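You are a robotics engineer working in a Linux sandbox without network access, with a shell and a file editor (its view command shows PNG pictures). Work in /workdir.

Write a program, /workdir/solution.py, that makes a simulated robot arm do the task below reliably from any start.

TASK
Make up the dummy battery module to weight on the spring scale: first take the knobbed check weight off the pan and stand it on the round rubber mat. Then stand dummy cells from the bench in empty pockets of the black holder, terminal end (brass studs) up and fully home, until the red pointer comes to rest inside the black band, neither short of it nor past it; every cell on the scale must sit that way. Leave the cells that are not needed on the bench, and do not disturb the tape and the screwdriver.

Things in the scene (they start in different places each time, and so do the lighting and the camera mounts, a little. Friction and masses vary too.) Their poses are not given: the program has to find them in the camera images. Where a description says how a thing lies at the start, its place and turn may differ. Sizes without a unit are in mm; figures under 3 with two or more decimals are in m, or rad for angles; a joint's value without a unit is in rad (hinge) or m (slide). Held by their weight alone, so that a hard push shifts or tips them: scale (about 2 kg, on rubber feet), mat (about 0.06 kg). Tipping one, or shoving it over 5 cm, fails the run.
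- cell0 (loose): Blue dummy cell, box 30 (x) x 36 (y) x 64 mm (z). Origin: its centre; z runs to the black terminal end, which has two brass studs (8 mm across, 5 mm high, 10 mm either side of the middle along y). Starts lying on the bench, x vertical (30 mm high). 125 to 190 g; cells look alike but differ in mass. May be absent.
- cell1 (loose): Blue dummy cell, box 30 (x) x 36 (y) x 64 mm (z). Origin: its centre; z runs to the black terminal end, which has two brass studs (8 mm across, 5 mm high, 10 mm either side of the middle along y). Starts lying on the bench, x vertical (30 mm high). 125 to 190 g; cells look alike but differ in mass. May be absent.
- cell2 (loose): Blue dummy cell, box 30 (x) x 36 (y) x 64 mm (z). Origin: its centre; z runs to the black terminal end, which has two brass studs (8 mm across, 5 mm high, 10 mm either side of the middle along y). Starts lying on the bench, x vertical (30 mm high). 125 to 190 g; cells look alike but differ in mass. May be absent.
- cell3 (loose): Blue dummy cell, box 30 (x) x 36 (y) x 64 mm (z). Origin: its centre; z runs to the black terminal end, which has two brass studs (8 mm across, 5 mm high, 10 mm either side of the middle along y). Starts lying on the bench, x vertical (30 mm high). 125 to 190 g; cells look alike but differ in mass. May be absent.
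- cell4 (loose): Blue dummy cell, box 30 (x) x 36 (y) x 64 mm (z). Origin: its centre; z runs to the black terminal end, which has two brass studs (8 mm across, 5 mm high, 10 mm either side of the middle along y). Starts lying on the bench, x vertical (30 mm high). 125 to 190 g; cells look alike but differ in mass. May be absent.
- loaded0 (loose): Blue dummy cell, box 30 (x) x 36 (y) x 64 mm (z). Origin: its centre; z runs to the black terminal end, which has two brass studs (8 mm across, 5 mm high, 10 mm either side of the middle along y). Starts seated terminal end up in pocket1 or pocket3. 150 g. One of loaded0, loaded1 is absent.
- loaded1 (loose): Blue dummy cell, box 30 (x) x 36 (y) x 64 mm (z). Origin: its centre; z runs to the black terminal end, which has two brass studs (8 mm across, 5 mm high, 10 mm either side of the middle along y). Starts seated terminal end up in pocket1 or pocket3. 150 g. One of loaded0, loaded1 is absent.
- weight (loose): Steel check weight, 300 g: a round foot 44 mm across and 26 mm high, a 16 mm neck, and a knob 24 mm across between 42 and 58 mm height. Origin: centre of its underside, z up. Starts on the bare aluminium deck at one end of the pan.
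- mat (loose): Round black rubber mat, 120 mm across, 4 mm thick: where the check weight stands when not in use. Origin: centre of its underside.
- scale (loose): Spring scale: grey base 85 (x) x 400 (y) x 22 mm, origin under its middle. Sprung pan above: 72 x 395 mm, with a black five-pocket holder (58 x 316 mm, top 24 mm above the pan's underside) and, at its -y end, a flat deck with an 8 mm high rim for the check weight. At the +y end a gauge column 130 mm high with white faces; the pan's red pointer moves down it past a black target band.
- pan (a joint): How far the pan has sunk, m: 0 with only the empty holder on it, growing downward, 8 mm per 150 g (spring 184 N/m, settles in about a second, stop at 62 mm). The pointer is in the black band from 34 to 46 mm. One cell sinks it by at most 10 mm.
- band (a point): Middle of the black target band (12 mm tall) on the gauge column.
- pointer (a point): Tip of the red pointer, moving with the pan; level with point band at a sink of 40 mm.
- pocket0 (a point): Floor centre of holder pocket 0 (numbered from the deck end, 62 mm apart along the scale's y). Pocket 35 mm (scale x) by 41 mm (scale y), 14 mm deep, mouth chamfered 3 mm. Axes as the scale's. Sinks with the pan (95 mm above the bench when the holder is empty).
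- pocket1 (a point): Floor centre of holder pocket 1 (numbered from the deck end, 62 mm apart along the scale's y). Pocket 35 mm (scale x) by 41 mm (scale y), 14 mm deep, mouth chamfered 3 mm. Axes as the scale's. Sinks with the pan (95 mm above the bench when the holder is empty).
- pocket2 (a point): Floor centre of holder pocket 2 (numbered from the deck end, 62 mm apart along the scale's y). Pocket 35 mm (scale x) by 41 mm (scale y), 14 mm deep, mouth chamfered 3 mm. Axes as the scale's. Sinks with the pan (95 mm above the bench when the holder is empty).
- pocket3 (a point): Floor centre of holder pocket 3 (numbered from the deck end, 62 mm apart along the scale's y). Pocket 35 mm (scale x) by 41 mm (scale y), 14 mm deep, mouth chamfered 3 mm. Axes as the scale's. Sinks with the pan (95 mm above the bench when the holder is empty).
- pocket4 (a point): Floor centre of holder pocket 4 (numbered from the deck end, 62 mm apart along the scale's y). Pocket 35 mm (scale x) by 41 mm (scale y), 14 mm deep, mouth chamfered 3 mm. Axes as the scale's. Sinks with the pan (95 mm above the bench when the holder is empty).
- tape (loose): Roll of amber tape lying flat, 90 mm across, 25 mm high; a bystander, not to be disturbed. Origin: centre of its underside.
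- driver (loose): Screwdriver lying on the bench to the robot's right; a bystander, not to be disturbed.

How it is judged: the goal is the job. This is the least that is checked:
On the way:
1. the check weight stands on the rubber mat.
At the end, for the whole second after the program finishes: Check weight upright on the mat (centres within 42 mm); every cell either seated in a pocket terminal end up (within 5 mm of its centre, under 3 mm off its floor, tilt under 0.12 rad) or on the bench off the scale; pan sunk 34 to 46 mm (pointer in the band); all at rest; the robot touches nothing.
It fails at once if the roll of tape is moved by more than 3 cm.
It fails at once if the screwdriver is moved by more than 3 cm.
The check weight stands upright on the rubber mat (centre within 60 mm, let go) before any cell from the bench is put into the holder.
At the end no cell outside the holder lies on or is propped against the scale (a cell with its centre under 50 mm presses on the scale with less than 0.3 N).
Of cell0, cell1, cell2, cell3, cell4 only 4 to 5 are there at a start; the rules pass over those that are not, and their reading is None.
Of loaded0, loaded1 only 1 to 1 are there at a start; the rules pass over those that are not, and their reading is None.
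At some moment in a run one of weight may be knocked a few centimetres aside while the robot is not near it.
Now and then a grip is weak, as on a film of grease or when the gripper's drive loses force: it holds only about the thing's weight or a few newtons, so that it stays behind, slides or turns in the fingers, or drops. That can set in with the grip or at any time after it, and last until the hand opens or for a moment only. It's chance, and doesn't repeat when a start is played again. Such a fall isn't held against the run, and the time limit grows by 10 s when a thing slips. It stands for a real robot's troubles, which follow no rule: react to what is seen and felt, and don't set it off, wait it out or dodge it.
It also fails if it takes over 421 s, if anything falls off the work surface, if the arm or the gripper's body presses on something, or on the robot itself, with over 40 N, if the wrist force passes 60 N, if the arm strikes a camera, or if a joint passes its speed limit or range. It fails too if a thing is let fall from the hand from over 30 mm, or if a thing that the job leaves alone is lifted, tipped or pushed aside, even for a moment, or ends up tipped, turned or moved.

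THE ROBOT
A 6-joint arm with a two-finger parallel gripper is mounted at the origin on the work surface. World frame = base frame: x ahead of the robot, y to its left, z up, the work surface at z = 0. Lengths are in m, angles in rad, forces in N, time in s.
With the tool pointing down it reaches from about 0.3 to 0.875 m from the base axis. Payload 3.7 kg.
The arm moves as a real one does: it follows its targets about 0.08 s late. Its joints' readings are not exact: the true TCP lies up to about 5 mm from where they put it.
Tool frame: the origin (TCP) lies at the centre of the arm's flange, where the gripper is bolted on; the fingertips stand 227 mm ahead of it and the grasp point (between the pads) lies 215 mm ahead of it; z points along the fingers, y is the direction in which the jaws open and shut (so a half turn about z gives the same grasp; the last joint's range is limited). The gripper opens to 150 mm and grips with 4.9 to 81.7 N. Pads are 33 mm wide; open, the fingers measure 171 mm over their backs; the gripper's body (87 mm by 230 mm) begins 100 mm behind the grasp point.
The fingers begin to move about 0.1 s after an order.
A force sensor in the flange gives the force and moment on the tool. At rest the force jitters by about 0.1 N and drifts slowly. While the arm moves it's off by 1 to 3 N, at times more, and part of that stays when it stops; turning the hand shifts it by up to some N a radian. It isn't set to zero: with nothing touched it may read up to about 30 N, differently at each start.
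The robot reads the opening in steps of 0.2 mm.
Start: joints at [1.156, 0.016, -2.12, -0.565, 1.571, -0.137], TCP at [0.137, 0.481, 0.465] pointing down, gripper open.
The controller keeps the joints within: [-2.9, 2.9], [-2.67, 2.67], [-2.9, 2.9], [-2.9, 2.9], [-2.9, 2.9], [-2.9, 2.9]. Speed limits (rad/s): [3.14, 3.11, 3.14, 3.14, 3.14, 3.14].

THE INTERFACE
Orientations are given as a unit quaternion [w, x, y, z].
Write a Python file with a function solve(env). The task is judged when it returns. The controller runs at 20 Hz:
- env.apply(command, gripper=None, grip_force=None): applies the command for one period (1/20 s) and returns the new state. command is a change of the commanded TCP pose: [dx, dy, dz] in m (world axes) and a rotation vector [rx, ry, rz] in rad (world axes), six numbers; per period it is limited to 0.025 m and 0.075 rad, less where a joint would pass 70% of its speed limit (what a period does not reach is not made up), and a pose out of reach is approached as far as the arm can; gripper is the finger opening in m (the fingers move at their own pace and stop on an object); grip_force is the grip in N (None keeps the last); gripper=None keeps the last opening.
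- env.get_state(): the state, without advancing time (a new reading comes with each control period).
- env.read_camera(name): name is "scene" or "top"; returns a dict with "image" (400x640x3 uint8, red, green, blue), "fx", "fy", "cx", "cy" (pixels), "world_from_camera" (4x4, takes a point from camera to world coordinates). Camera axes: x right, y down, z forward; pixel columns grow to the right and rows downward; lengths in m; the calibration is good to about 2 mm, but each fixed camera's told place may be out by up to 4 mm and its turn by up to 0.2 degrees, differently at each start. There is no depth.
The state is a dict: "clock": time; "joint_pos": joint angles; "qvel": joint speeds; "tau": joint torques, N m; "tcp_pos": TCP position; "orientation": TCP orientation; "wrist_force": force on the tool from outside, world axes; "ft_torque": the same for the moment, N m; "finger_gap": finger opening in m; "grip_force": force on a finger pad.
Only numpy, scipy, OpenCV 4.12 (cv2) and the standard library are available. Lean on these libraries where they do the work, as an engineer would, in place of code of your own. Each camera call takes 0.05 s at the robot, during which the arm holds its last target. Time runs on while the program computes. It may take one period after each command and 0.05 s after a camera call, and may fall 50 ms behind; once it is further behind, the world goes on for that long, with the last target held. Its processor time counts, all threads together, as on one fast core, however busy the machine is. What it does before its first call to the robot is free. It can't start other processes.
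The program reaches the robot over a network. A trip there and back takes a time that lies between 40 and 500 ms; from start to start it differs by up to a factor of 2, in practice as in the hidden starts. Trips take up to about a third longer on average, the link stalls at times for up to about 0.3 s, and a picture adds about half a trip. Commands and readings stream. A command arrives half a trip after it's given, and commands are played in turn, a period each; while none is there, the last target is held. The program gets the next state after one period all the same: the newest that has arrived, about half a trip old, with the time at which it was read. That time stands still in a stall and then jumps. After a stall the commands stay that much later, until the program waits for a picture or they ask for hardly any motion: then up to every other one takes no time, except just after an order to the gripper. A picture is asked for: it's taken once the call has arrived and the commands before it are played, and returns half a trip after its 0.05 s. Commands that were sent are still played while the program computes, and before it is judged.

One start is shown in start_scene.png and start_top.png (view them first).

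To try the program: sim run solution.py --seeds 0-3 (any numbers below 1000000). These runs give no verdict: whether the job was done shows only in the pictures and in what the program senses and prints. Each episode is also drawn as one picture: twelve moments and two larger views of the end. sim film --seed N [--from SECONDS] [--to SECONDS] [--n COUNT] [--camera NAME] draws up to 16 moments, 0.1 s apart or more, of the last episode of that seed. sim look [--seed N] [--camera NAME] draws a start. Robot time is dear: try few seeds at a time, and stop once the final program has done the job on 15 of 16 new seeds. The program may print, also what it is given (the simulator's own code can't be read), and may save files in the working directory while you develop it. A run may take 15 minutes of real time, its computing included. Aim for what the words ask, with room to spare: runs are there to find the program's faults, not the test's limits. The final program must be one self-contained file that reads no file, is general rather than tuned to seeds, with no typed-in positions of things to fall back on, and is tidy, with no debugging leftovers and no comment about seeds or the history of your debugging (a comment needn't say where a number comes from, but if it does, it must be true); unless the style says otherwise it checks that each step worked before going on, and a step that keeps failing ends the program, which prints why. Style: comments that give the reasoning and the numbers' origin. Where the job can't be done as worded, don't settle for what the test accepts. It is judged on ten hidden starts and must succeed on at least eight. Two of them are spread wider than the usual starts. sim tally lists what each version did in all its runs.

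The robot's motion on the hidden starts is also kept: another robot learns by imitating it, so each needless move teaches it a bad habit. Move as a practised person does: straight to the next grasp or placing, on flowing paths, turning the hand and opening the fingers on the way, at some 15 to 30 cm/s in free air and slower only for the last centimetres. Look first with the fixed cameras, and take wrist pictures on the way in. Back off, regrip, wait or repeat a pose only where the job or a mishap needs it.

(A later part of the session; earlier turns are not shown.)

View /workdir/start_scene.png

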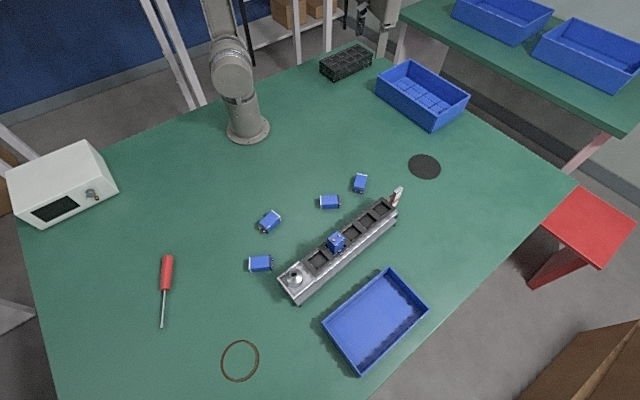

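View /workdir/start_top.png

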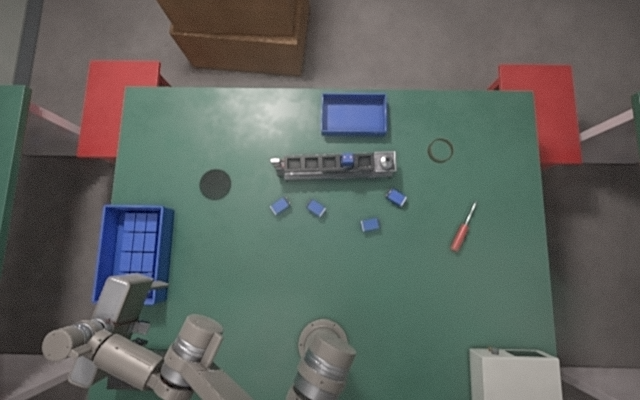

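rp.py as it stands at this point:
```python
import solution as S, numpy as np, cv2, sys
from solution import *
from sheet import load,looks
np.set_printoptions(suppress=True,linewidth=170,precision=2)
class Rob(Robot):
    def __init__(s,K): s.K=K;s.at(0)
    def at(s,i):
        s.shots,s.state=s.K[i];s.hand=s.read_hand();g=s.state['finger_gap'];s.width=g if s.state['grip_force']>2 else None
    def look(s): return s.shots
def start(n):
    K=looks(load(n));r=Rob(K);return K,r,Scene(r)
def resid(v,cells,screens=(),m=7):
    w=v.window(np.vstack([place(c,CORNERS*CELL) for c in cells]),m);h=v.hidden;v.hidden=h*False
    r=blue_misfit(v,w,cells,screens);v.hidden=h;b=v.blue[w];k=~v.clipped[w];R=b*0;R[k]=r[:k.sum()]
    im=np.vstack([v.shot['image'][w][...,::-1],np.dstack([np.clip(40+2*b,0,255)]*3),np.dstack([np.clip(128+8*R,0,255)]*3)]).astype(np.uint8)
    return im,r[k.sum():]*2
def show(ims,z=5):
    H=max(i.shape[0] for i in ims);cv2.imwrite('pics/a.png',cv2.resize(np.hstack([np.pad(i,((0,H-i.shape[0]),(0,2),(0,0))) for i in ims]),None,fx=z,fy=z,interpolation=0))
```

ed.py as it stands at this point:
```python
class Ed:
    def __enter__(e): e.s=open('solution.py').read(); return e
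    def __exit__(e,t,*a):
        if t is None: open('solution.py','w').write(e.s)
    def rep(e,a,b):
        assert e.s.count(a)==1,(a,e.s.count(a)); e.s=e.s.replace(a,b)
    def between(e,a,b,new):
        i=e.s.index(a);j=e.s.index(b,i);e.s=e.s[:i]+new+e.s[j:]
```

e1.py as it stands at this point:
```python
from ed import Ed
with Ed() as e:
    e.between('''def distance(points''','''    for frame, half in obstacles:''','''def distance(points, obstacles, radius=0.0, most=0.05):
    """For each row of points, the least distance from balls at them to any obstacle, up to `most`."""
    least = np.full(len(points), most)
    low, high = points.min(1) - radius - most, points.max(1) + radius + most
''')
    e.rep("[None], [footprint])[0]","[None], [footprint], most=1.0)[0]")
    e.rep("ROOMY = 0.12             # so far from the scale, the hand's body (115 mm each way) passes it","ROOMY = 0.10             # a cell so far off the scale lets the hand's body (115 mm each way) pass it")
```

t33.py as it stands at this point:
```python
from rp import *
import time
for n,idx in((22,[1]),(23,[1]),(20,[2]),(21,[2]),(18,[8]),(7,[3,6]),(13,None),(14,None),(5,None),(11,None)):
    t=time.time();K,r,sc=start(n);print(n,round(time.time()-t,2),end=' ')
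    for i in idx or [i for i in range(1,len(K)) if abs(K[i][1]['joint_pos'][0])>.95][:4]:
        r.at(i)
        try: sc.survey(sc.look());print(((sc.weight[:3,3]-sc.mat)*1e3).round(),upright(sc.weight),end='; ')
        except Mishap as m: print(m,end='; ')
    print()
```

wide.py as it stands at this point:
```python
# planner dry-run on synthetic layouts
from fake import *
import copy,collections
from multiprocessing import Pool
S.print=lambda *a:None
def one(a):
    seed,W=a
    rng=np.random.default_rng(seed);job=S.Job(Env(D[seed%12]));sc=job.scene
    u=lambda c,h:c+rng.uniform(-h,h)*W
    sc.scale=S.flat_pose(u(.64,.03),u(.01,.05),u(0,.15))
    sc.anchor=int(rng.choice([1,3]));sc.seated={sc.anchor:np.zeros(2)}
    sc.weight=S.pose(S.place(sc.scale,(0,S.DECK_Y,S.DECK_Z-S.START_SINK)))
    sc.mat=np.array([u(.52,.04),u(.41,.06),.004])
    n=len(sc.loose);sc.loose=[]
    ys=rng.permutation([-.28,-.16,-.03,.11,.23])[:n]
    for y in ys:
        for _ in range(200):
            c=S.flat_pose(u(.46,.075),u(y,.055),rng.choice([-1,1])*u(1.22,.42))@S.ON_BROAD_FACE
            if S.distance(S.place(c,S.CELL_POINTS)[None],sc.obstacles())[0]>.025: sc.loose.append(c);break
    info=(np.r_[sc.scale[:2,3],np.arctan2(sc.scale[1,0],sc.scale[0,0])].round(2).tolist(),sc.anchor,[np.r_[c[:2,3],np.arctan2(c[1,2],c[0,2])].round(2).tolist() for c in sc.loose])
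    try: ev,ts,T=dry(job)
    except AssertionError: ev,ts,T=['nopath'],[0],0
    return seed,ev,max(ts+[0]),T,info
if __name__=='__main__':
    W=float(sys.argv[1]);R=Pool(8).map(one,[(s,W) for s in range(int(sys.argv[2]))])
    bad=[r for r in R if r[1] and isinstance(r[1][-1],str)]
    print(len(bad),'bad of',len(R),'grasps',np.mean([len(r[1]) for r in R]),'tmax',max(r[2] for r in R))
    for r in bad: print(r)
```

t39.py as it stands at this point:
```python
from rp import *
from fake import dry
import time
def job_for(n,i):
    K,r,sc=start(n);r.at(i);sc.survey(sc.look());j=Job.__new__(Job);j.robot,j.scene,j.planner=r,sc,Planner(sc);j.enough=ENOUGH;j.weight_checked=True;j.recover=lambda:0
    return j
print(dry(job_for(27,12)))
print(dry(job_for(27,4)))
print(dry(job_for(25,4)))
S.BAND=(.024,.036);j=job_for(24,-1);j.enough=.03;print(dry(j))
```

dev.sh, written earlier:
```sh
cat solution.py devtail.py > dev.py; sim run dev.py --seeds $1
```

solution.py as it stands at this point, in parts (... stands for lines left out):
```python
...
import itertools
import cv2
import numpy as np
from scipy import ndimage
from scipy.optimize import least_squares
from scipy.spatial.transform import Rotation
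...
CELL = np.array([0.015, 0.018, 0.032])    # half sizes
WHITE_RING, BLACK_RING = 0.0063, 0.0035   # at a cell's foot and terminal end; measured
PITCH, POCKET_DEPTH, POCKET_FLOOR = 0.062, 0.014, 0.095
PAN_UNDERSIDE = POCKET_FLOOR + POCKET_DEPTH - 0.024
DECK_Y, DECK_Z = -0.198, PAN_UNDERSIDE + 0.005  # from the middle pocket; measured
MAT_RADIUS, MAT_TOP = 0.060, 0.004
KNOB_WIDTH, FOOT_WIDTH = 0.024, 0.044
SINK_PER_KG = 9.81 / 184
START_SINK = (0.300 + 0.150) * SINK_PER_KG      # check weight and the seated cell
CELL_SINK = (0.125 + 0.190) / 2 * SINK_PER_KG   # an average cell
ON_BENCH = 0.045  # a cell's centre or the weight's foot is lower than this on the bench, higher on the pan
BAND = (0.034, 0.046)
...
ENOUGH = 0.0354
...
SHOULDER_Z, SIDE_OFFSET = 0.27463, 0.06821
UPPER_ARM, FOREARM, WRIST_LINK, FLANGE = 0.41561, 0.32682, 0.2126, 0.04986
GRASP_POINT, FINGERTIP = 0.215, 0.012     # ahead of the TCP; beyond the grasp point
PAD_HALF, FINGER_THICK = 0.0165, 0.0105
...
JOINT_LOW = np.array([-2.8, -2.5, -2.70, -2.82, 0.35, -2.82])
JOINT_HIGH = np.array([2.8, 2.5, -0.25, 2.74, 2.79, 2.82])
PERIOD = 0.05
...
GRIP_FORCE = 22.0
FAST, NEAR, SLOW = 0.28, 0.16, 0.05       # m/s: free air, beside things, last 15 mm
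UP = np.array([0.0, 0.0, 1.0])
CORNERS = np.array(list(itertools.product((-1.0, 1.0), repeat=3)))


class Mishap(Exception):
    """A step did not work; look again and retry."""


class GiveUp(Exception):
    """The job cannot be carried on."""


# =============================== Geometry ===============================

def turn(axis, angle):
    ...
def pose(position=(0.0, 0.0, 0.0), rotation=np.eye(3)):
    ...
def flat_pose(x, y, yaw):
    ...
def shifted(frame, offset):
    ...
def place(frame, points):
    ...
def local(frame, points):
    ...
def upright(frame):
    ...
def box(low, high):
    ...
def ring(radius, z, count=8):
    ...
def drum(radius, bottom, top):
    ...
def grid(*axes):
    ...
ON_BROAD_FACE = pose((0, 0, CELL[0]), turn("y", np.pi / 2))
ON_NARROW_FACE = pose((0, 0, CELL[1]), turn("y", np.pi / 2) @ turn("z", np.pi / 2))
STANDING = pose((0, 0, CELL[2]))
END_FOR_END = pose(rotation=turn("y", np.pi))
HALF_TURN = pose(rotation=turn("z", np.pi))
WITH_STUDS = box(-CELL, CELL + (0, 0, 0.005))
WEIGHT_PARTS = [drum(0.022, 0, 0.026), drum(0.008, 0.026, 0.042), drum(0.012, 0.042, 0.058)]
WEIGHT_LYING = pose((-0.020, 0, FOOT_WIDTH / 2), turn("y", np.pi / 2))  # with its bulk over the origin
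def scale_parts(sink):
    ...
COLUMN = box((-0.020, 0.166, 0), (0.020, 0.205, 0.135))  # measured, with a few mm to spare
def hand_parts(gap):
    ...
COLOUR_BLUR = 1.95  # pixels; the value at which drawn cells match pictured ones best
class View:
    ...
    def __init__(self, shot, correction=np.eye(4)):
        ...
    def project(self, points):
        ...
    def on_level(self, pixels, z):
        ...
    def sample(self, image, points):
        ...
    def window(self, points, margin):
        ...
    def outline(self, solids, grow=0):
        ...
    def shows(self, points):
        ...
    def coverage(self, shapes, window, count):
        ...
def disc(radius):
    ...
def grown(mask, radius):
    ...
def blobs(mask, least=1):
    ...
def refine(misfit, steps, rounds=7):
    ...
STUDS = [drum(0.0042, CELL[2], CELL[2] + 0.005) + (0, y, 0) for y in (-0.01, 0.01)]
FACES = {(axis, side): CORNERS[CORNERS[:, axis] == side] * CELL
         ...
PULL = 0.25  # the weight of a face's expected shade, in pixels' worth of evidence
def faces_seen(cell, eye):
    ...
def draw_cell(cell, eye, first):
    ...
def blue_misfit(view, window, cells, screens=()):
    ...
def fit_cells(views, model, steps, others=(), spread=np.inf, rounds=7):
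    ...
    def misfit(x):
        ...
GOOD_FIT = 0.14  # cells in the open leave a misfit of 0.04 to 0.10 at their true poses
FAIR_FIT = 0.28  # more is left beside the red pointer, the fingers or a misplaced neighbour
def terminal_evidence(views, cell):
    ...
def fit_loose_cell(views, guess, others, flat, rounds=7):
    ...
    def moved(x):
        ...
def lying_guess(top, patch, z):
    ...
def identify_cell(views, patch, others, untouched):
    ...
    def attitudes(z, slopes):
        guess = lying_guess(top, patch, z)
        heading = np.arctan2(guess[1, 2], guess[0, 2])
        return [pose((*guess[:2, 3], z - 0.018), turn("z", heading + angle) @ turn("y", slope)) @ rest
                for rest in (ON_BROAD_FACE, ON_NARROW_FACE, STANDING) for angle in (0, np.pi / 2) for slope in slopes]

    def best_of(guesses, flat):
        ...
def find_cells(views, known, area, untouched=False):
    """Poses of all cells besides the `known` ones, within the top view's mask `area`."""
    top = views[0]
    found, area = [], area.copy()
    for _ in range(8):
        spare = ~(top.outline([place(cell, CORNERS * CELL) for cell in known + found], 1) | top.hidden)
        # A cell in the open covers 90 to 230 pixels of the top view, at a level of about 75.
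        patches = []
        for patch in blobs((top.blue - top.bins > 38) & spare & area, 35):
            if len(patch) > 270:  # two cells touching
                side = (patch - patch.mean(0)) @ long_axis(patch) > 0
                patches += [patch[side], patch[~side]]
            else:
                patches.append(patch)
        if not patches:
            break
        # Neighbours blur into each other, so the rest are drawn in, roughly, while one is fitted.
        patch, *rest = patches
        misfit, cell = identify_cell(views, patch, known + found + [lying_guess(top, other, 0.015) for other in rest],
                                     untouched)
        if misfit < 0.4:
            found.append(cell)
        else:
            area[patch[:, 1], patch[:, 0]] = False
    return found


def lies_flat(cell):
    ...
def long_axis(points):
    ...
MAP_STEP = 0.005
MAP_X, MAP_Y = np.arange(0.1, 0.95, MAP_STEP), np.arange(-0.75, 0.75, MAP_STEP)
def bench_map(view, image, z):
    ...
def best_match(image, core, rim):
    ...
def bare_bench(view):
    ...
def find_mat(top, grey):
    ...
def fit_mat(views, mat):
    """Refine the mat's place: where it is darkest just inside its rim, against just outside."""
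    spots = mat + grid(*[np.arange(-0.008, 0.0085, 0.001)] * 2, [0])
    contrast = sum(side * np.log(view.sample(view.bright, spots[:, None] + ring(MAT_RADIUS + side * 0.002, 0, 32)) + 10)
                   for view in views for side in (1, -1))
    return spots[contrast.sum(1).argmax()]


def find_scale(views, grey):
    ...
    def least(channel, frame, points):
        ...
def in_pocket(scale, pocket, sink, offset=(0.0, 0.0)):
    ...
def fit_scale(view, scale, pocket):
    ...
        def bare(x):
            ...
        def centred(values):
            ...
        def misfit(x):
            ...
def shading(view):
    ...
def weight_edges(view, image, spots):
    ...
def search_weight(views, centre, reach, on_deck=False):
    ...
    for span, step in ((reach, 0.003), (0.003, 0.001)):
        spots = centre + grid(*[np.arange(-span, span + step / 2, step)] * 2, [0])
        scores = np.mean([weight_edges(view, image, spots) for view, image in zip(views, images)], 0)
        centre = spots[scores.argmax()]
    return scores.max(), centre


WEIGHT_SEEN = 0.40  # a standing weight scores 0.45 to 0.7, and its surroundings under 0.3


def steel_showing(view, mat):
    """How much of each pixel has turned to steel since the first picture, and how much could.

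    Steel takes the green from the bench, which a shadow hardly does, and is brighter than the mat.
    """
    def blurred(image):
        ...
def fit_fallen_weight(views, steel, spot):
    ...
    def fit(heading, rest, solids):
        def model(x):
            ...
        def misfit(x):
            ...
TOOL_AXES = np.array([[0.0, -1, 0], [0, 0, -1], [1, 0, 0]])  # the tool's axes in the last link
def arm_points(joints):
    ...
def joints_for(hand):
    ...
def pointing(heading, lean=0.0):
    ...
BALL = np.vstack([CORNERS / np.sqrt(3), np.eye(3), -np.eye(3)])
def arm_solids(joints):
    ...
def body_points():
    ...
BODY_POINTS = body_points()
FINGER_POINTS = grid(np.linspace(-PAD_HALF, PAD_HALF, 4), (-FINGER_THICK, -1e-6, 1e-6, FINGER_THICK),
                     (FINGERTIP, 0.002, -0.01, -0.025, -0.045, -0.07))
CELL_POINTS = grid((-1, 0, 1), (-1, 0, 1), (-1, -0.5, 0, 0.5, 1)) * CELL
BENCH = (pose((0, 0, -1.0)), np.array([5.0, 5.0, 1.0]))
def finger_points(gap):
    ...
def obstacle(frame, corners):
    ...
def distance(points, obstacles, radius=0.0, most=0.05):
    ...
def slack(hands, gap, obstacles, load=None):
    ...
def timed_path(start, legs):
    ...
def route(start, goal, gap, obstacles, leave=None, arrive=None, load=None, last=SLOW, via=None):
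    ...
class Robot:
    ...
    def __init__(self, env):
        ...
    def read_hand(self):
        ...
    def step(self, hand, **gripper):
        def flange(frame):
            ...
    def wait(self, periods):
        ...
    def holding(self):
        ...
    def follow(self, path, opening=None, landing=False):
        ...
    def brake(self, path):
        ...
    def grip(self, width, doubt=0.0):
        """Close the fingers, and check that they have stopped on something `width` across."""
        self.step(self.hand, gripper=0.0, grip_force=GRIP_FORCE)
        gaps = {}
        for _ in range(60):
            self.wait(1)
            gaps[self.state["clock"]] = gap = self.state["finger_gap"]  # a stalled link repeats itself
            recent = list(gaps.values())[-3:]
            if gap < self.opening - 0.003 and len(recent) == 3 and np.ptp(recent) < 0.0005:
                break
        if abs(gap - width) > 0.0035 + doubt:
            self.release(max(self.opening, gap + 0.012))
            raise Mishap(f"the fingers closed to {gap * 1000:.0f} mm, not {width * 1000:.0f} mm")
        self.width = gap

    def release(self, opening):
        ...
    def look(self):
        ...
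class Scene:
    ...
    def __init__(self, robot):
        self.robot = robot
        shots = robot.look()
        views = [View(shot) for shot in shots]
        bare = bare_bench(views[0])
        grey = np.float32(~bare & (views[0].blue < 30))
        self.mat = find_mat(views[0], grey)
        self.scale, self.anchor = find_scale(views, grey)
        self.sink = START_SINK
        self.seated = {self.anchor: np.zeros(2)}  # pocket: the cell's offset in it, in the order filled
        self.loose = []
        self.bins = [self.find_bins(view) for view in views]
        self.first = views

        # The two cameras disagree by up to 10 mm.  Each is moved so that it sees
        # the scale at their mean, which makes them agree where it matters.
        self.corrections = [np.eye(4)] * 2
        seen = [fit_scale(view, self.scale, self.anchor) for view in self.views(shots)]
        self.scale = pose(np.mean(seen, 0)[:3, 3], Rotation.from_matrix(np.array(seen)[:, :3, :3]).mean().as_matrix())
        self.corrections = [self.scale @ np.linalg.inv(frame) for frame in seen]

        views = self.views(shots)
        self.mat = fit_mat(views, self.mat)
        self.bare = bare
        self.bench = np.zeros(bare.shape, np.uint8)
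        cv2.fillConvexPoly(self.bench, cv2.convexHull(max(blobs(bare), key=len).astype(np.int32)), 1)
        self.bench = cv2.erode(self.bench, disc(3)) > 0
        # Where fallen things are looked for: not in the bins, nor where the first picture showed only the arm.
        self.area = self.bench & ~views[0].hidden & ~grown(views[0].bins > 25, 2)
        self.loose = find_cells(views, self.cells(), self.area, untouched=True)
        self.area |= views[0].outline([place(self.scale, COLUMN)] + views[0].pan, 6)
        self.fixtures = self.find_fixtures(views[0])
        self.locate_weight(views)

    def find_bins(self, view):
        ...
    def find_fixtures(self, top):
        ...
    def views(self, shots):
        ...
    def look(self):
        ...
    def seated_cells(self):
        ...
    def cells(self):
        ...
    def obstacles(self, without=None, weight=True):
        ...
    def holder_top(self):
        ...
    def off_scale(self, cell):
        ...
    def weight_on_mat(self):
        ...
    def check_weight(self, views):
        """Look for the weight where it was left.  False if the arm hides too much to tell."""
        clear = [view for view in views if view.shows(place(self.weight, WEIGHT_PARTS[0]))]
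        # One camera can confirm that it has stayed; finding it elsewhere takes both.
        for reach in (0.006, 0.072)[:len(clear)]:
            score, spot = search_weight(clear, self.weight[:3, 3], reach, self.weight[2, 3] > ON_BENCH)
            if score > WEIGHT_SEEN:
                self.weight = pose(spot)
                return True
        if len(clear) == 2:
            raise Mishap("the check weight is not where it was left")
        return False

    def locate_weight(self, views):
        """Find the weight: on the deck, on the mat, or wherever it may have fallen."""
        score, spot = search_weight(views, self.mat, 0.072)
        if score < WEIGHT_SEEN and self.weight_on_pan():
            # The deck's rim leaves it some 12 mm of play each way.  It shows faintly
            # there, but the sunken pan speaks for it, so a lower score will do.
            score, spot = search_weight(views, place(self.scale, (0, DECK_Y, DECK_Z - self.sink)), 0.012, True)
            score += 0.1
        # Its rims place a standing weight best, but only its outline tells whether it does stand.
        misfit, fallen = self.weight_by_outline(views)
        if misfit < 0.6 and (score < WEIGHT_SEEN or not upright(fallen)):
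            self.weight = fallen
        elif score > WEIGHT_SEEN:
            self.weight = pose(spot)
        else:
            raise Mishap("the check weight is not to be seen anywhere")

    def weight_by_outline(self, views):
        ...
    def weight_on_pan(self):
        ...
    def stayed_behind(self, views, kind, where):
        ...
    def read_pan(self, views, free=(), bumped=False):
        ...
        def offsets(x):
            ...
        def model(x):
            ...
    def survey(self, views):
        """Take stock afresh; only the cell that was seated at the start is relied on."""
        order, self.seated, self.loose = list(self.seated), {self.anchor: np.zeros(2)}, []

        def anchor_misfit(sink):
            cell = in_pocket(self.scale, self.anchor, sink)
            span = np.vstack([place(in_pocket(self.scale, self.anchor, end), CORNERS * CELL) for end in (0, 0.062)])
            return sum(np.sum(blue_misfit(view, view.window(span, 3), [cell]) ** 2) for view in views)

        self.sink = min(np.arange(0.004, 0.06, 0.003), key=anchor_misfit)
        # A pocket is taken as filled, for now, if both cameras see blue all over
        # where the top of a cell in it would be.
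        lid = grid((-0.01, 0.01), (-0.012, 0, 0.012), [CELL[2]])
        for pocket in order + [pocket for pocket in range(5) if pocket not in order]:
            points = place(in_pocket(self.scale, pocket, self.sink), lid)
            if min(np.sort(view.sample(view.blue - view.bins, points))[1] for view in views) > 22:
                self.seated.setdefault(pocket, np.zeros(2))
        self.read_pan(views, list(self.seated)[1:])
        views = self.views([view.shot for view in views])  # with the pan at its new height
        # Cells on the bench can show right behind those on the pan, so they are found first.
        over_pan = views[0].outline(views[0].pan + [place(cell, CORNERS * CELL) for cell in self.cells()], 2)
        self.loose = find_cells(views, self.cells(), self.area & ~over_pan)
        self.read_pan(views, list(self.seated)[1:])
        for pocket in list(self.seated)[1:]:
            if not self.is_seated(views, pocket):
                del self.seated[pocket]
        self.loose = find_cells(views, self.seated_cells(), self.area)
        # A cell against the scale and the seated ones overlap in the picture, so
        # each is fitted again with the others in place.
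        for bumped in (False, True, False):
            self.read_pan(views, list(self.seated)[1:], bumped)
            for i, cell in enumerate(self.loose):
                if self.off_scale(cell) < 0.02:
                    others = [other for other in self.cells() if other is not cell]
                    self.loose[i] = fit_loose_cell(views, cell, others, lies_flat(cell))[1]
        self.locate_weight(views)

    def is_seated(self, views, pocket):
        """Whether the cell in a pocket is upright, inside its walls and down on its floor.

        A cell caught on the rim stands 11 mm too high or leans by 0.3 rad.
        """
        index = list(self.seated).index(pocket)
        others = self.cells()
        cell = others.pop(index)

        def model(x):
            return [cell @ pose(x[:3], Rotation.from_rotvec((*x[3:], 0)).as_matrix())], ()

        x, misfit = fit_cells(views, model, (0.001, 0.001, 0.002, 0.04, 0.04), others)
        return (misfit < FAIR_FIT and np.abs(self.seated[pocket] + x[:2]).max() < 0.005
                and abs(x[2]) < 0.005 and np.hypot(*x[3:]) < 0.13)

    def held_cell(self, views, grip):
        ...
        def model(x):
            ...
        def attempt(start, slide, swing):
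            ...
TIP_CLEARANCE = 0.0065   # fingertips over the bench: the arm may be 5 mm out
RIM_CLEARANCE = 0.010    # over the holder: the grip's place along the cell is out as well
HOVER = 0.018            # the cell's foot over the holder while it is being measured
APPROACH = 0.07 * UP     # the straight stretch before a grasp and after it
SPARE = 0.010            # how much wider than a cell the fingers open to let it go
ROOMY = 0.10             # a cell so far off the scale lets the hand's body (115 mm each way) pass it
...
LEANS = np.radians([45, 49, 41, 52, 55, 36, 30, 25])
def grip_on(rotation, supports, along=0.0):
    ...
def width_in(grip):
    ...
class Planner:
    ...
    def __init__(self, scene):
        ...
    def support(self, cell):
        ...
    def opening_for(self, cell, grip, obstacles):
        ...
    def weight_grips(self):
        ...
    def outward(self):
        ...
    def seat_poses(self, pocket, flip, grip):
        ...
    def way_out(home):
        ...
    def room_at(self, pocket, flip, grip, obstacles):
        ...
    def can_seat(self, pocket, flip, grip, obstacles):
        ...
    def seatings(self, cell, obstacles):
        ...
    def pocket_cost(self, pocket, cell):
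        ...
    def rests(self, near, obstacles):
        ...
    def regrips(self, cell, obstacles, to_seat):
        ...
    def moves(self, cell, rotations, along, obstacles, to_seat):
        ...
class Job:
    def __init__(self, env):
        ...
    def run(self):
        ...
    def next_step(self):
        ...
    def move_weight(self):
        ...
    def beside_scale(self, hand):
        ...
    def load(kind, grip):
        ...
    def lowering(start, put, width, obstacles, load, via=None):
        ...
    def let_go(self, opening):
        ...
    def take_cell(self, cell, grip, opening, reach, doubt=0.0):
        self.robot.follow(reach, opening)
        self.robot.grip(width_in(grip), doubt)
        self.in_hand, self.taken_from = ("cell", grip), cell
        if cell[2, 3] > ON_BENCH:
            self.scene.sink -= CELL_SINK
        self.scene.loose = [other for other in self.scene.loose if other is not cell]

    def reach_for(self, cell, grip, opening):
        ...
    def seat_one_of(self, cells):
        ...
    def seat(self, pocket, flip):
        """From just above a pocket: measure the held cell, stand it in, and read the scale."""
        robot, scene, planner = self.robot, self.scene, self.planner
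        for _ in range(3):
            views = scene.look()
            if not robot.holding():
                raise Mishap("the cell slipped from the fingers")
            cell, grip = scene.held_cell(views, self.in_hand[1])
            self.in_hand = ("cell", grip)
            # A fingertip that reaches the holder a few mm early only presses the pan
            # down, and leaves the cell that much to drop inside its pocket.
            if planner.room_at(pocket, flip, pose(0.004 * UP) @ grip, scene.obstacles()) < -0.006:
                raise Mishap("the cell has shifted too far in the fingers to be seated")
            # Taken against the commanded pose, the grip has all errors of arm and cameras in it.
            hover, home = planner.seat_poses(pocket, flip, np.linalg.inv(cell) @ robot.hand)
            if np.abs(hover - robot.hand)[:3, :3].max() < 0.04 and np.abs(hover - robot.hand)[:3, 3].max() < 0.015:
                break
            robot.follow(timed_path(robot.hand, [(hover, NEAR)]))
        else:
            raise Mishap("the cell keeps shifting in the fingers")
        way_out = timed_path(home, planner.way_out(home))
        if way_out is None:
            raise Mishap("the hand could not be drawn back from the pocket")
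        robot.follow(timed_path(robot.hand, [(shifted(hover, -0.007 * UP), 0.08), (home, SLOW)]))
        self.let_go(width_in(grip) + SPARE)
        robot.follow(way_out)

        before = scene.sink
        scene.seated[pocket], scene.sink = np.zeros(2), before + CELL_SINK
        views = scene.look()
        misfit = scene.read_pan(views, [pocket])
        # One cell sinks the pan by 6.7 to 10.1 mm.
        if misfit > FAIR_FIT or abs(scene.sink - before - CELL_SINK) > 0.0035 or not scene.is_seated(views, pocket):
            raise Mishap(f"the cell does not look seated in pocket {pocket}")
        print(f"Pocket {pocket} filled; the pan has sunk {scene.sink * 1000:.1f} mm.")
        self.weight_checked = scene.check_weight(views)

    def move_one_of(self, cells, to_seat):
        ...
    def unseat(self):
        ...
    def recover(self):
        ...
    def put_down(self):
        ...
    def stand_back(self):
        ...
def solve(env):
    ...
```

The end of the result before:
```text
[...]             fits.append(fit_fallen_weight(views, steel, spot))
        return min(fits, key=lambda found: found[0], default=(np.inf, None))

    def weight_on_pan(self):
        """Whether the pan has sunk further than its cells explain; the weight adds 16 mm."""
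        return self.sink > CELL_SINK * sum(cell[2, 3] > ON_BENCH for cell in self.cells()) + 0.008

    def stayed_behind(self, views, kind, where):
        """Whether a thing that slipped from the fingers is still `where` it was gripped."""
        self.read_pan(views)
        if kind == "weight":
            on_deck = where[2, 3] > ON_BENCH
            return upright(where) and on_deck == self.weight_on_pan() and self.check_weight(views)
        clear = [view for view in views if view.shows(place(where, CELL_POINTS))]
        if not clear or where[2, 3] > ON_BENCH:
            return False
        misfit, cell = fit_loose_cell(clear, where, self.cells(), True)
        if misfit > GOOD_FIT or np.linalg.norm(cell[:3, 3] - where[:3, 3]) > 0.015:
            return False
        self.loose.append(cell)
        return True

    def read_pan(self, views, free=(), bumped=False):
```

```bash
cd /workdir && cat > t41.py <<'E'
from rp import *
for n in (0,1,2,3,4,5,10,11,13,14,15,16,17,19,21,24,25,26,27,28):
    K,r,sc=start(n);prev=None;out=[];ms=[]
    for i in range(1,len(K)):
        r.at(i)
        if r.holding(): continue
        V=sc.look();cl=[v for v in V if v.shows(sc.mat+drum(.06,0,.03))]
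        if len(cl)<2: continue
        s,p=search_weight(V,sc.mat,.066)
        if s<.4: continue
        if prev is not None and np.linalg.norm(p-prev)>.012: out.append((round(np.linalg.norm(p-prev)*1e3),[round(float(search_weight(w,prev,.006)[0]),2) for w in (V,V[:1],V[1:])]))
        prev=p;ms.append(round(np.linalg.norm(fit_mat(V,sc.mat)-sc.mat)*1e3))
    print(n,out,ms)
E
python3 t41.py
```

```text
0 [(38, [0.04, 0.03, 0.09])] [0, 0, 0, 1, 0]
1 [(32, [0.07, 0.09, 0.12])] [1, 1, 0]
2 [(33, [0.03, 0.09, 0.04]), (32, [0.16, 0.19, 0.13])] [1, 0, 1]
3 [(31, [-0.04, 0.04, 0.08])] [1, 1, 1]
4 [] [0, 0, 1, 0, 1, 0, 0, 0, 0, 0, 0, 1, 0, 0, 0]
5 [(44, [0.03, 0.06, 0.06]), (48, [0.05, 0.08, 0.07])] [1, 1, 1, 1, 1, 1, 1, 1, 1, 1, 1, 1, 1, 1, 1, 1, 1]
10 [(37, [0.02, 0.04, 0.05])] [0, 1, 1, 1, 1, 1, 1, 1]
11 [(48, [0.05, 0.08, 0.04]), (45, [0.02, 0.03, 0.05])] [0, 0, 0, 1, 1, 1, 1]
13 [(38, [0.05, 0.09, 0.02])] [0, 0, 0, 0, 0, 0, 0]
14 [(32, [0.12, 0.19, 0.07])] [1, 0, 1, 1, 1, 0, 0, 1, 0, 0, 1, 0, 0]
15 [] [1, 1, 1]
16 [(54, [0.02, 0.02, 0.04]), (52, [0.03, 0.04, 0.05])] [0, 1, 0]
17 [] [1, 0, 0]
19 [(38, [0.04, 0.08, 0.06])] [1, 0]
21 [(41, [0.05, 0.07, 0.07]), (36, [0.03, 0.06, 0.03])] [1, 1, 1]
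24 [] [1, 1, 1, 1]
25 [] [0, 0, 0, 1, 1, 0, 0]
26 [(38, [0.06, 0.09, 0.07])] [1, 1, 1, 1, 1, 2]
27 [(38, [0.14, 0.07, 0.23]), (34, [0.03, -0.02, 0.13])] [1, 2, 1, 1, 1, 0, 1]
28 [] [1, 1, 1, 1]
```

```bash
cd /workdir && cat > e1.py <<'E'
from ed import Ed
with Ed() as e:
    e.rep("""WEIGHT_SEEN = 0.40  # a standing weight scores 0.45 to 0.7, and its surroundings under 0.3
""","""WEIGHT_SEEN = 0.40    # a standing weight scores 0.4 to 0.7, and the best of its surroundings under 0.3
WEIGHT_STAYED = 0.32  # the very spot that it has been knocked off scores under 0.25
""")
    e.rep("for reach in (0.006, 0.072)[:len(clear)]:","for reach, least in ((0.006, WEIGHT_STAYED), (0.072, WEIGHT_SEEN))[:len(clear)]:")
    e.rep("""            if score > WEIGHT_SEEN:
                self.weight = pose(spot)
                return True""","""            if score > least:
                self.weight = pose(spot)
                return True""")
    e.rep("""        if misfit < 0.6 and (score < WEIGHT_SEEN or not upright(fallen)):
""","""        if misfit < 0.6 and (score < WEIGHT_SEEN
                             or not upright(fallen) and np.linalg.norm(fallen[:3, 3] - spot) < 0.06):
""")
    e.rep("""        # Its rims place a standing weight best, but only its outline tells whether it does stand.
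""","""        # Its rims place a standing weight best, but only its outline tells whether it does
        # stand.  A lying one leaves a misfit of 0.2 to 0.5, and other things 0.7 or more.
""")
    e.rep("""                for rest in (ON_BROAD_FACE, ON_NARROW_FACE, STANDING) for angle in (0, np.pi / 2) for slope in slopes]""",
"""                for rest in (ON_BROAD_FACE, ON_NARROW_FACE, STANDING)
                for angle in (0, np.pi / 2) for slope in slopes]""")
    e.rep("""        misfit, cell = identify_cell(views, patch, known + found + [lying_guess(top, other, 0.015) for other in rest],
                                     untouched)""","""        others = known + found + [lying_guess(top, other, 0.015) for other in rest]
        misfit, cell = identify_cell(views, patch, others, untouched)""")
    e.rep("""    contrast = sum(side * np.log(view.sample(view.bright, spots[:, None] + ring(MAT_RADIUS + side * 0.002, 0, 32)) + 10)
                   for view in views for side in (1, -1))""","""    rims = {side: spots[:, None] + ring(MAT_RADIUS + side * 0.002, 0, 32) for side in (1, -1)}
    contrast = sum(side * np.log(view.sample(view.bright, rim) + 10) for view in views for side, rim in rims.items())""".replace(" for view in views for side, rim","\n                   for view in views for side, rim"))
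    e.rep("""        seen = [fit_scale(view, self.scale, self.anchor) for view in self.views(shots)]
        self.scale = pose(np.mean(seen, 0)[:3, 3], Rotation.from_matrix(np.array(seen)[:, :3, :3]).mean().as_matrix())""",
"""        seen = np.array([fit_scale(view, self.scale, self.anchor) for view in self.views(shots)])
        self.scale = pose(seen.mean(0)[:3, 3], Rotation.from_matrix(seen[:, :3, :3]).mean().as_matrix())""")
    e.rep("""            span = np.vstack([place(in_pocket(self.scale, self.anchor, end), CORNERS * CELL) for end in (0, 0.062)])
""","""            span = np.vstack([place(in_pocket(self.scale, self.anchor, end), CORNERS * CELL)
                              for end in (0, 0.062)])
""")
    e.rep("""        if misfit > FAIR_FIT or abs(scene.sink - before - CELL_SINK) > 0.0035 or not scene.is_seated(views, pocket):""",
"""        plausible = misfit < FAIR_FIT and abs(scene.sink - before - CELL_SINK) < 0.0035
        if not (plausible and scene.is_seated(views, pocket)):""")
    e.rep("# One cell sinks the pan by 6.7 to 10.1 mm.","# One cell sinks the pan by 6.7 to 10.1 mm, and each of the two readings may be 1 mm out.")
E
python3 e1.py; python3 t33.py; python3 fake.py | grep "^    " | head -3; python3 wide.py 1.6 48; sim run solution.py --seeds 40-43
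```

```text
22 0.65 [ 24. -18.  22.] False; 
23 0.67 [ 25. -25.  22.] False; 
20 0.7 [-23.  48.  18.] False; 
21 0.63 [   5. -170.   -4.] True; 
18 0.66 [-34.  -5.   0.] True; 
7 0.71 [ 2. -2.  0.] True; [18. 22.  0.] True; 
13 0.74 [-37.  11.   0.] True; [-1.  0.  0.] True; 
14 0.76 [18. 23.  0.] True; [18. 22.  0.] True; [18. 22.  0.] True; [18. 22.  0.] True; 
5 0.74 [ 43. -11.   0.] True; [ 45. -14.   0.] True; 
11 0.55 [ 2. -2.  0.] True; [1. 2. 0.] True; [1. 2. 0.] True; [1. 2. 0.] True; 
    ([(45, 60), (45, 60), (45, 60), (38, 60)], [0.02, 0.05, 0.04, 0.04, 0.03], 42.0)
    ([(45, 60), (38, 60), (45, 60), (45, 60)], [0.02, 0.03, 0.02, 0.02, 0.02], 40.5)
    ([(45, 60), (45, 54), (45, 60), (0, 60), (45, 60)], [0.01, 0.05, 0.05, 0.05, 0.09, 0.04], 44.9)
0 bad of 48 grasps 4.791666666666667 tmax 0.55
seed 40: ran (105.17 s, 4.22 s of it while the program computed)
  peaks (forces smoothed over 0.04 s; joint_speed as a share of its limit): {'wrist_N': 7.51, 'joint_speed': 0.48}
  printed:
    Mishap: the load slipped from the fingers.
    Pocket 2 filled; the pan has sunk 14.8 mm.
    Pocket 3 filled; the pan has sunk 23.1 mm.
    Mishap: the check weight is not where it was left.
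    Pocket 0 filled; the pan has sunk 33.5 mm.
    Moving a cell to a clearer place on the bench.
    Mishap: the fingers closed to 36 mm, not 30 mm.
    Moving a cell to a clearer place on the bench.
    Mishap: the fingers closed to 36 mm, not 30 mm.
    Moving a cell to a clearer place on the bench.
    Pocket 4 filled; the pan has sunk 40.0 mm.
    Done: the check weight is on the mat, and 5 cells sink the pan 40.0 mm (band: 34 to 46 mm).
seed 41: ran (88.57 s, 1.86 s of it while the program computed)
  peaks (forces smoothed over 0.04 s; joint_speed as a share of its limit): {'wrist_N': 7.74, 'joint_speed': 0.48}
  printed:
    Pocket 4 filled; the pan has sunk 14.8 mm.
    Moving a cell to a clearer place on the bench.
    Pocket 2 filled; the pan has sunk 24.3 mm.
    Moving a cell to a clearer place on the bench.
    Pocket 1 filled; the pan has sunk 32.1 mm.
    Moving a cell to a clearer place on the bench.
    Pocket 0 filled; the pan has sunk 42.0 mm.
    Done: the check weight is on the mat, and 5 cells sink the pan 42.0 mm (band: 34 to 46 mm).
seed 42: ran (76.92 s, 1.72 s of it while the program computed)
  peaks (forces smoothed over 0.04 s; joint_speed as a share of its limit): {'wrist_N': 6.86, 'joint_speed': 0.48}
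  printed:
    Pocket 4 filled; the pan has sunk 15.1 mm.
    Pocket 0 filled; the pan has sunk 24.6 mm.
    Pocket 3 filled; the pan has sunk 32.8 mm.
    Pocket 2 filled; the pan has sunk 42.8 mm.
    Done: the check weight is on the mat, and 5 cells sink the pan 42.8 mm (band: 34 to 46 mm).
seed 43: ran (98.73 s, 3.22 s of it while the program computed)
  peaks (forces smoothed over 0.04 s; joint_speed as a share of its limit): {'wrist_N': 7.48, 'joint_speed': 0.47}
  printed:
    Pocket 0 filled; the pan has sunk 16.3 mm.
    Pocket 1 filled; the pan has sunk 24.4 mm.
    Mishap: the check weight is not where it was left.
    Moving a cell to a clearer place on the bench.
    Pocket 2 filled; the pan has sunk 30.3 mm.
    Moving a cell to a clearer place on the bench.
    Pocket 4 filled; the pan has sunk 38.3 mm.
    Done: the check weight is on the mat, and 5 cells sink the pan 38.3 mm (band: 34 to 46 mm).
seed 40 drawn, picture: /workdir/pics/film_107_40.png
seed 41 drawn, picture: /workdir/pics/film_107_41.png
seed 42 drawn, picture: /workdir/pics/film_107_42.png
seed 43 drawn, picture: /workdir/pics/film_107_43.png
4 run
```

View /workdir/pics/film_107_40.png

View /workdir/pics/film_107_43.png

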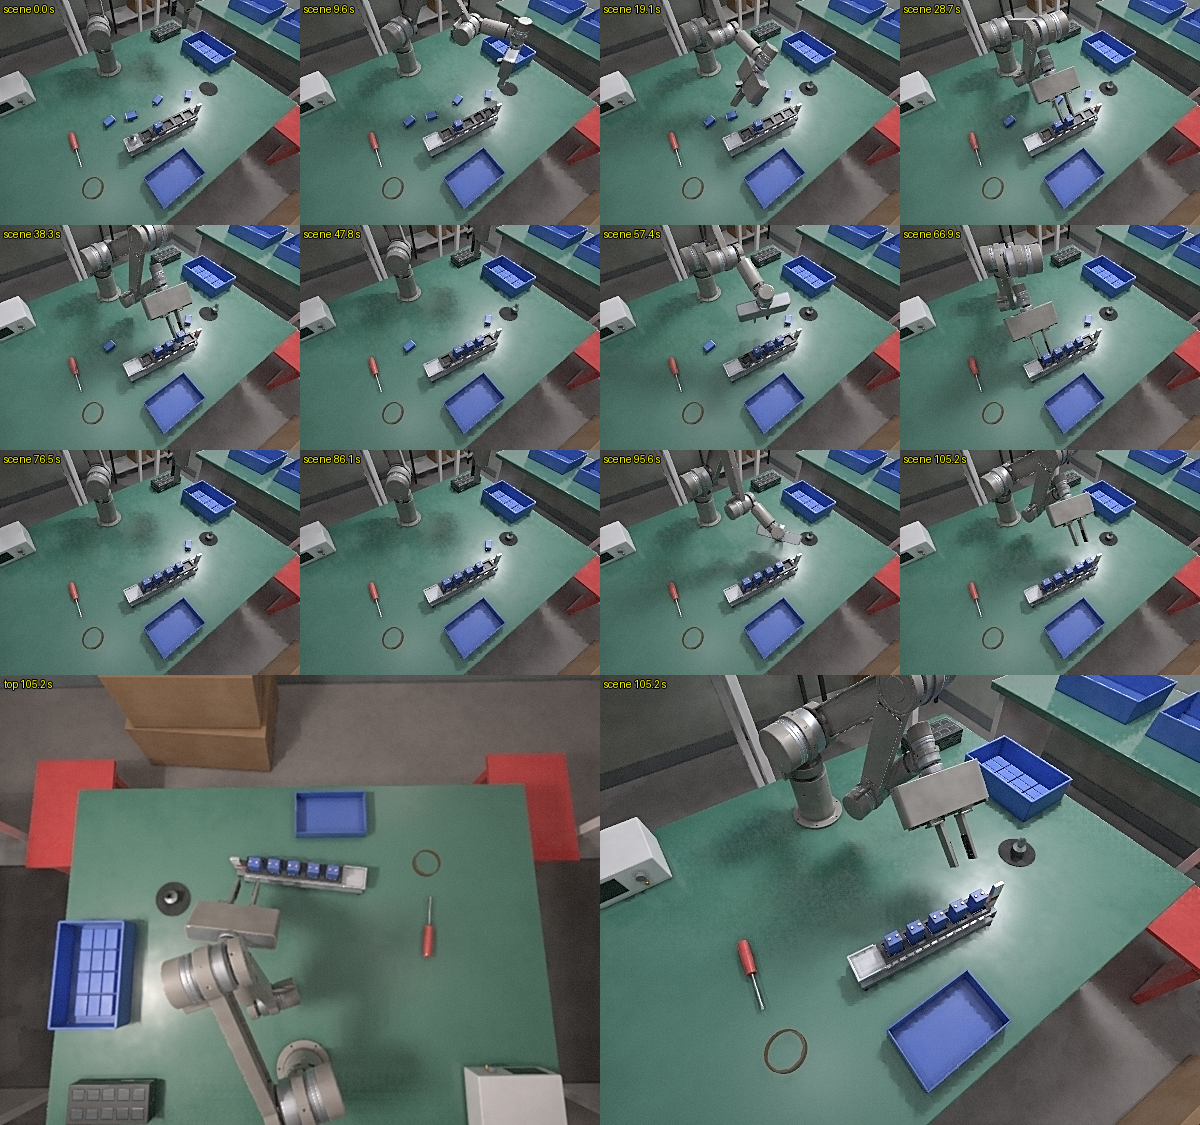

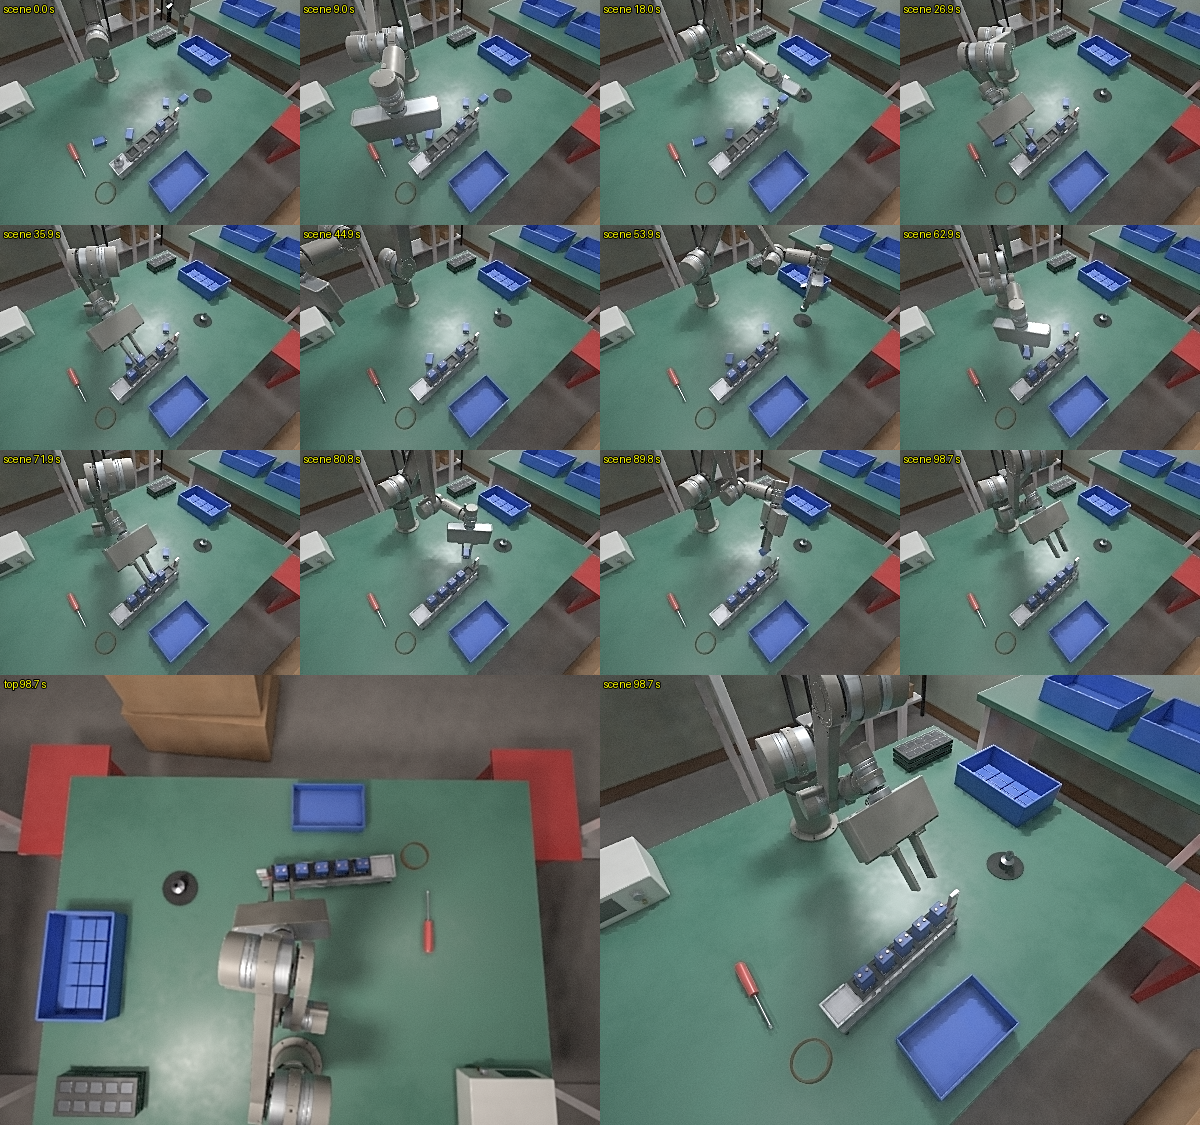

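```bash
cd /workdir && cat > e1.py <<'E'
from ed import Ed
with Ed() as e:
    e.between('''        # One camera can confirm that it has stayed''','''    def locate_weight''','''        # One camera can confirm that it has stayed; finding it elsewhere takes both.
        if clear:
            score, spot = search_weight(clear, self.weight[:3, 3], 0.006, self.weight[2, 3] > ON_BENCH)
            if score > WEIGHT_STAYED:
                self.weight = pose(spot)
                return True
        if len(clear) == 2:
            self.locate_weight(views)
        return len(clear) == 2

''')
    e.rep('''class GiveUp(Exception):''','''class WrongWidth(Mishap):
    """The fingers did not stop where they should."""

    def __init__(self, gap, width):
        super().__init__(f"the fingers closed to {gap * 1000:.0f} mm, not {width * 1000:.0f} mm")
        self.gap = gap


class GiveUp(Exception):''')
    e.rep('''raise Mishap(f"the fingers closed to {gap * 1000:.0f} mm, not {width * 1000:.0f} mm")''',"raise WrongWidth(gap, width)")
    e.rep('''        self.robot.grip(width_in(grip), doubt)
''','''        others = [other for other in self.scene.loose if other is not cell]
        try:
            self.robot.grip(width_in(grip), doubt)
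        except WrongWidth as wrong:
            # The fingers tell the broad face from the narrow one better than the cameras do.
            rolled = cell @ pose(rotation=turn("z", np.pi / 2))
            rolled[2, 3] -= place(rolled, CORNERS * CELL)[:, 2].min()
            felt = abs(width_in(np.linalg.inv(rolled) @ cell @ grip) - wrong.gap) < 0.002
            self.scene.loose = others + [rolled] * int(felt and lies_flat(cell))
            raise
''')
    e.rep('''        self.scene.loose = [other for other in self.scene.loose if other is not cell]

''','''        self.scene.loose = others

''')
    e.rep('''        """Take stock afresh; only the cell that was seated at the start is relied on."""
        order, self.seated, self.loose = list(self.seated), {self.anchor: np.zeros(2)}, []
''','''        """Take stock afresh; only the cell that was seated at the start is relied on."""
        order, earlier = list(self.seated), [cell for cell in self.loose if lies_flat(cell)]
        self.seated, self.loose = {self.anchor: np.zeros(2)}, []
''')
    e.rep('''        self.loose = find_cells(views, self.cells(), self.area & ~over_pan)
''','''        kept = self.unmoved(views, earlier)
        self.loose = kept + find_cells(views, self.cells() + kept, self.area & ~over_pan)
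''')
    e.rep('''        self.loose = find_cells(views, self.seated_cells(), self.area)
''','''        self.loose = kept + find_cells(views, self.seated_cells() + kept, self.area)
''')
    e.rep('''    def is_seated(self''','''    def unmoved(self, views, cells):
        """Those of these cells that still lie where they did, and so on the same face."""
        kept = []
        for cell in cells:
            others = self.seated_cells() + [other for other in cells if other is not cell]
            misfit, now = fit_loose_cell(views, cell, others, True)
            ends = [(0, 0, -CELL[2]), (0, 0, CELL[2])]
            if misfit < 0.2 and np.abs(place(now, ends) - place(cell, ends)).max() < 0.004:
                kept.append(now)
        return kept

    def is_seated(self''')
E
python3 e1.py; sed -n '/    def stayed_behind/,/    def read_pan/p' solution.py | head -8; python3 t33.py; python3 t39.py | grep "^("; sh dev.sh 40 | grep -v "read_pan\|is_seated\|held"; sh dev.sh 43 | grep -v "read_pan\|is_seated\|held"
```

```text
    def stayed_behind(self, views, kind, where):
        """Whether a thing that slipped from the fingers is still `where` it was gripped."""
        self.read_pan(views)
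        if kind == "weight":
            on_deck = where[2, 3] > ON_BENCH
            return upright(where) and on_deck == self.weight_on_pan() and self.check_weight(views)
        clear = [view for view in views if view.shows(place(where, CELL_POINTS))]
        if not clear or where[2, 3] > ON_BENCH:
22 0.63 [ 24. -18.  22.] False; 
23 0.62 [ 25. -25.  22.] False; 
20 0.57 [-23.  48.  18.] False; 
21 0.68 [   5. -170.   -4.] True; 
18 0.57 [-34.  -5.   0.] True; 
7 0.63 [ 2. -2.  0.] True; [18. 22.  0.] True; 
13 0.71 [-37.  11.   0.] True; [-1.  0.  0.] True; 
14 0.65 [18. 23.  0.] True; [18. 22.  0.] True; [18. 22.  0.] True; [18. 22.  0.] True; 
5 0.66 [ 43. -11.   0.] True; [ 45. -14.   0.] True; 
11 0.59 [ 2. -2.  0.] True; [1. 2. 0.] True; [1. 2. 0.] True; [1. 2. 0.] True; 
([(0, 54), (45, 54), (30, 60)], [0.29, 0.23, 0.02], 19.3)
([(15, 60), (45, 60), (15, 60), (45, 60), (0, 60), (49, 60), (0, 54), (45, 54), (30, 60)], [0.24, 0.04, 0.31, 0.03, 0.28, 0.02, 0.29, 0.23, 0.02], 57.4)
([(45, 60), (45, 60), (41, 60), (0, 60), (45, 60)], [0.04, 0.05, 0.04, 0.09, 0.03], 37.5)
([(0, 50)], [0.06], 4.6)
seed 40: ran (91.95 s, 3.04 s of it while the program computed)
  peaks (forces smoothed over 0.04 s; joint_speed as a share of its limit): {'wrist_N': 7.16, 'joint_speed': 0.48}
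  printed:
         check_weight (True, [-1.0, 7.0])
    Pocket 3 filled; the pan has sunk 14.7 mm.
         check_weight (True, [1.0, 3.0])
    Pocket 2 filled; the pan has sunk 23.1 mm.
         check_weight (True, [3.7, 48.0])
         check_weight (True, [1.0, 3.0])
    Pocket 0 filled; the pan has sunk 33.1 mm.
         check_weight (True, [2.0, 0.0])
    Moving a cell to a clearer place on the bench.
    Mishap: the load slipped from the fingers.
    Pocket 4 filled; the pan has sunk 40.1 mm.
         check_weight (True, [3.0, 0.0])
    Done: the check weight is on the mat, and 5 cells sink the pan 40.1 mm (band: 34 to 46 mm).
    runs/r029_32271.pkl
seed 40 drawn, picture: /workdir/pics/film_108_40.png
1 run
seed 43: ran (109.23 s, 3.66 s of it while the program computed)
  peaks (forces smoothed over 0.04 s; joint_speed as a share of its limit): {'wrist_N': 6.81, 'joint_speed': 0.48}
  printed:
         check_weight (True, [0.0, 6.0])
    Pocket 0 filled; the pan has sunk 16.2 mm.
         check_weight (True, [1.0, 3.0])
    Pocket 1 filled; the pan has sunk 24.4 mm.
    Mishap: the check weight is not to be seen anywhere.
         check_weight (True, [-4.0, 0.0])
    Moving a cell to a clearer place on the bench.
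    Mishap: the load slipped from the fingers.
    Moving a cell to a clearer place on the bench.
    Pocket 2 filled; the pan has sunk 30.4 mm.
         check_weight (True, [-1.0, -3.0])
    Moving a cell to a clearer place on the bench.
    Pocket 4 filled; the pan has sunk 38.5 mm.
         check_weight (True, [-1.0, -2.0])
    Done: the check weight is on the mat, and 5 cells sink the pan 38.5 mm (band: 34 to 46 mm).
    runs/r030_34020.pkl
seed 43 drawn, picture: /workdir/pics/film_109_43.png
1 run
```

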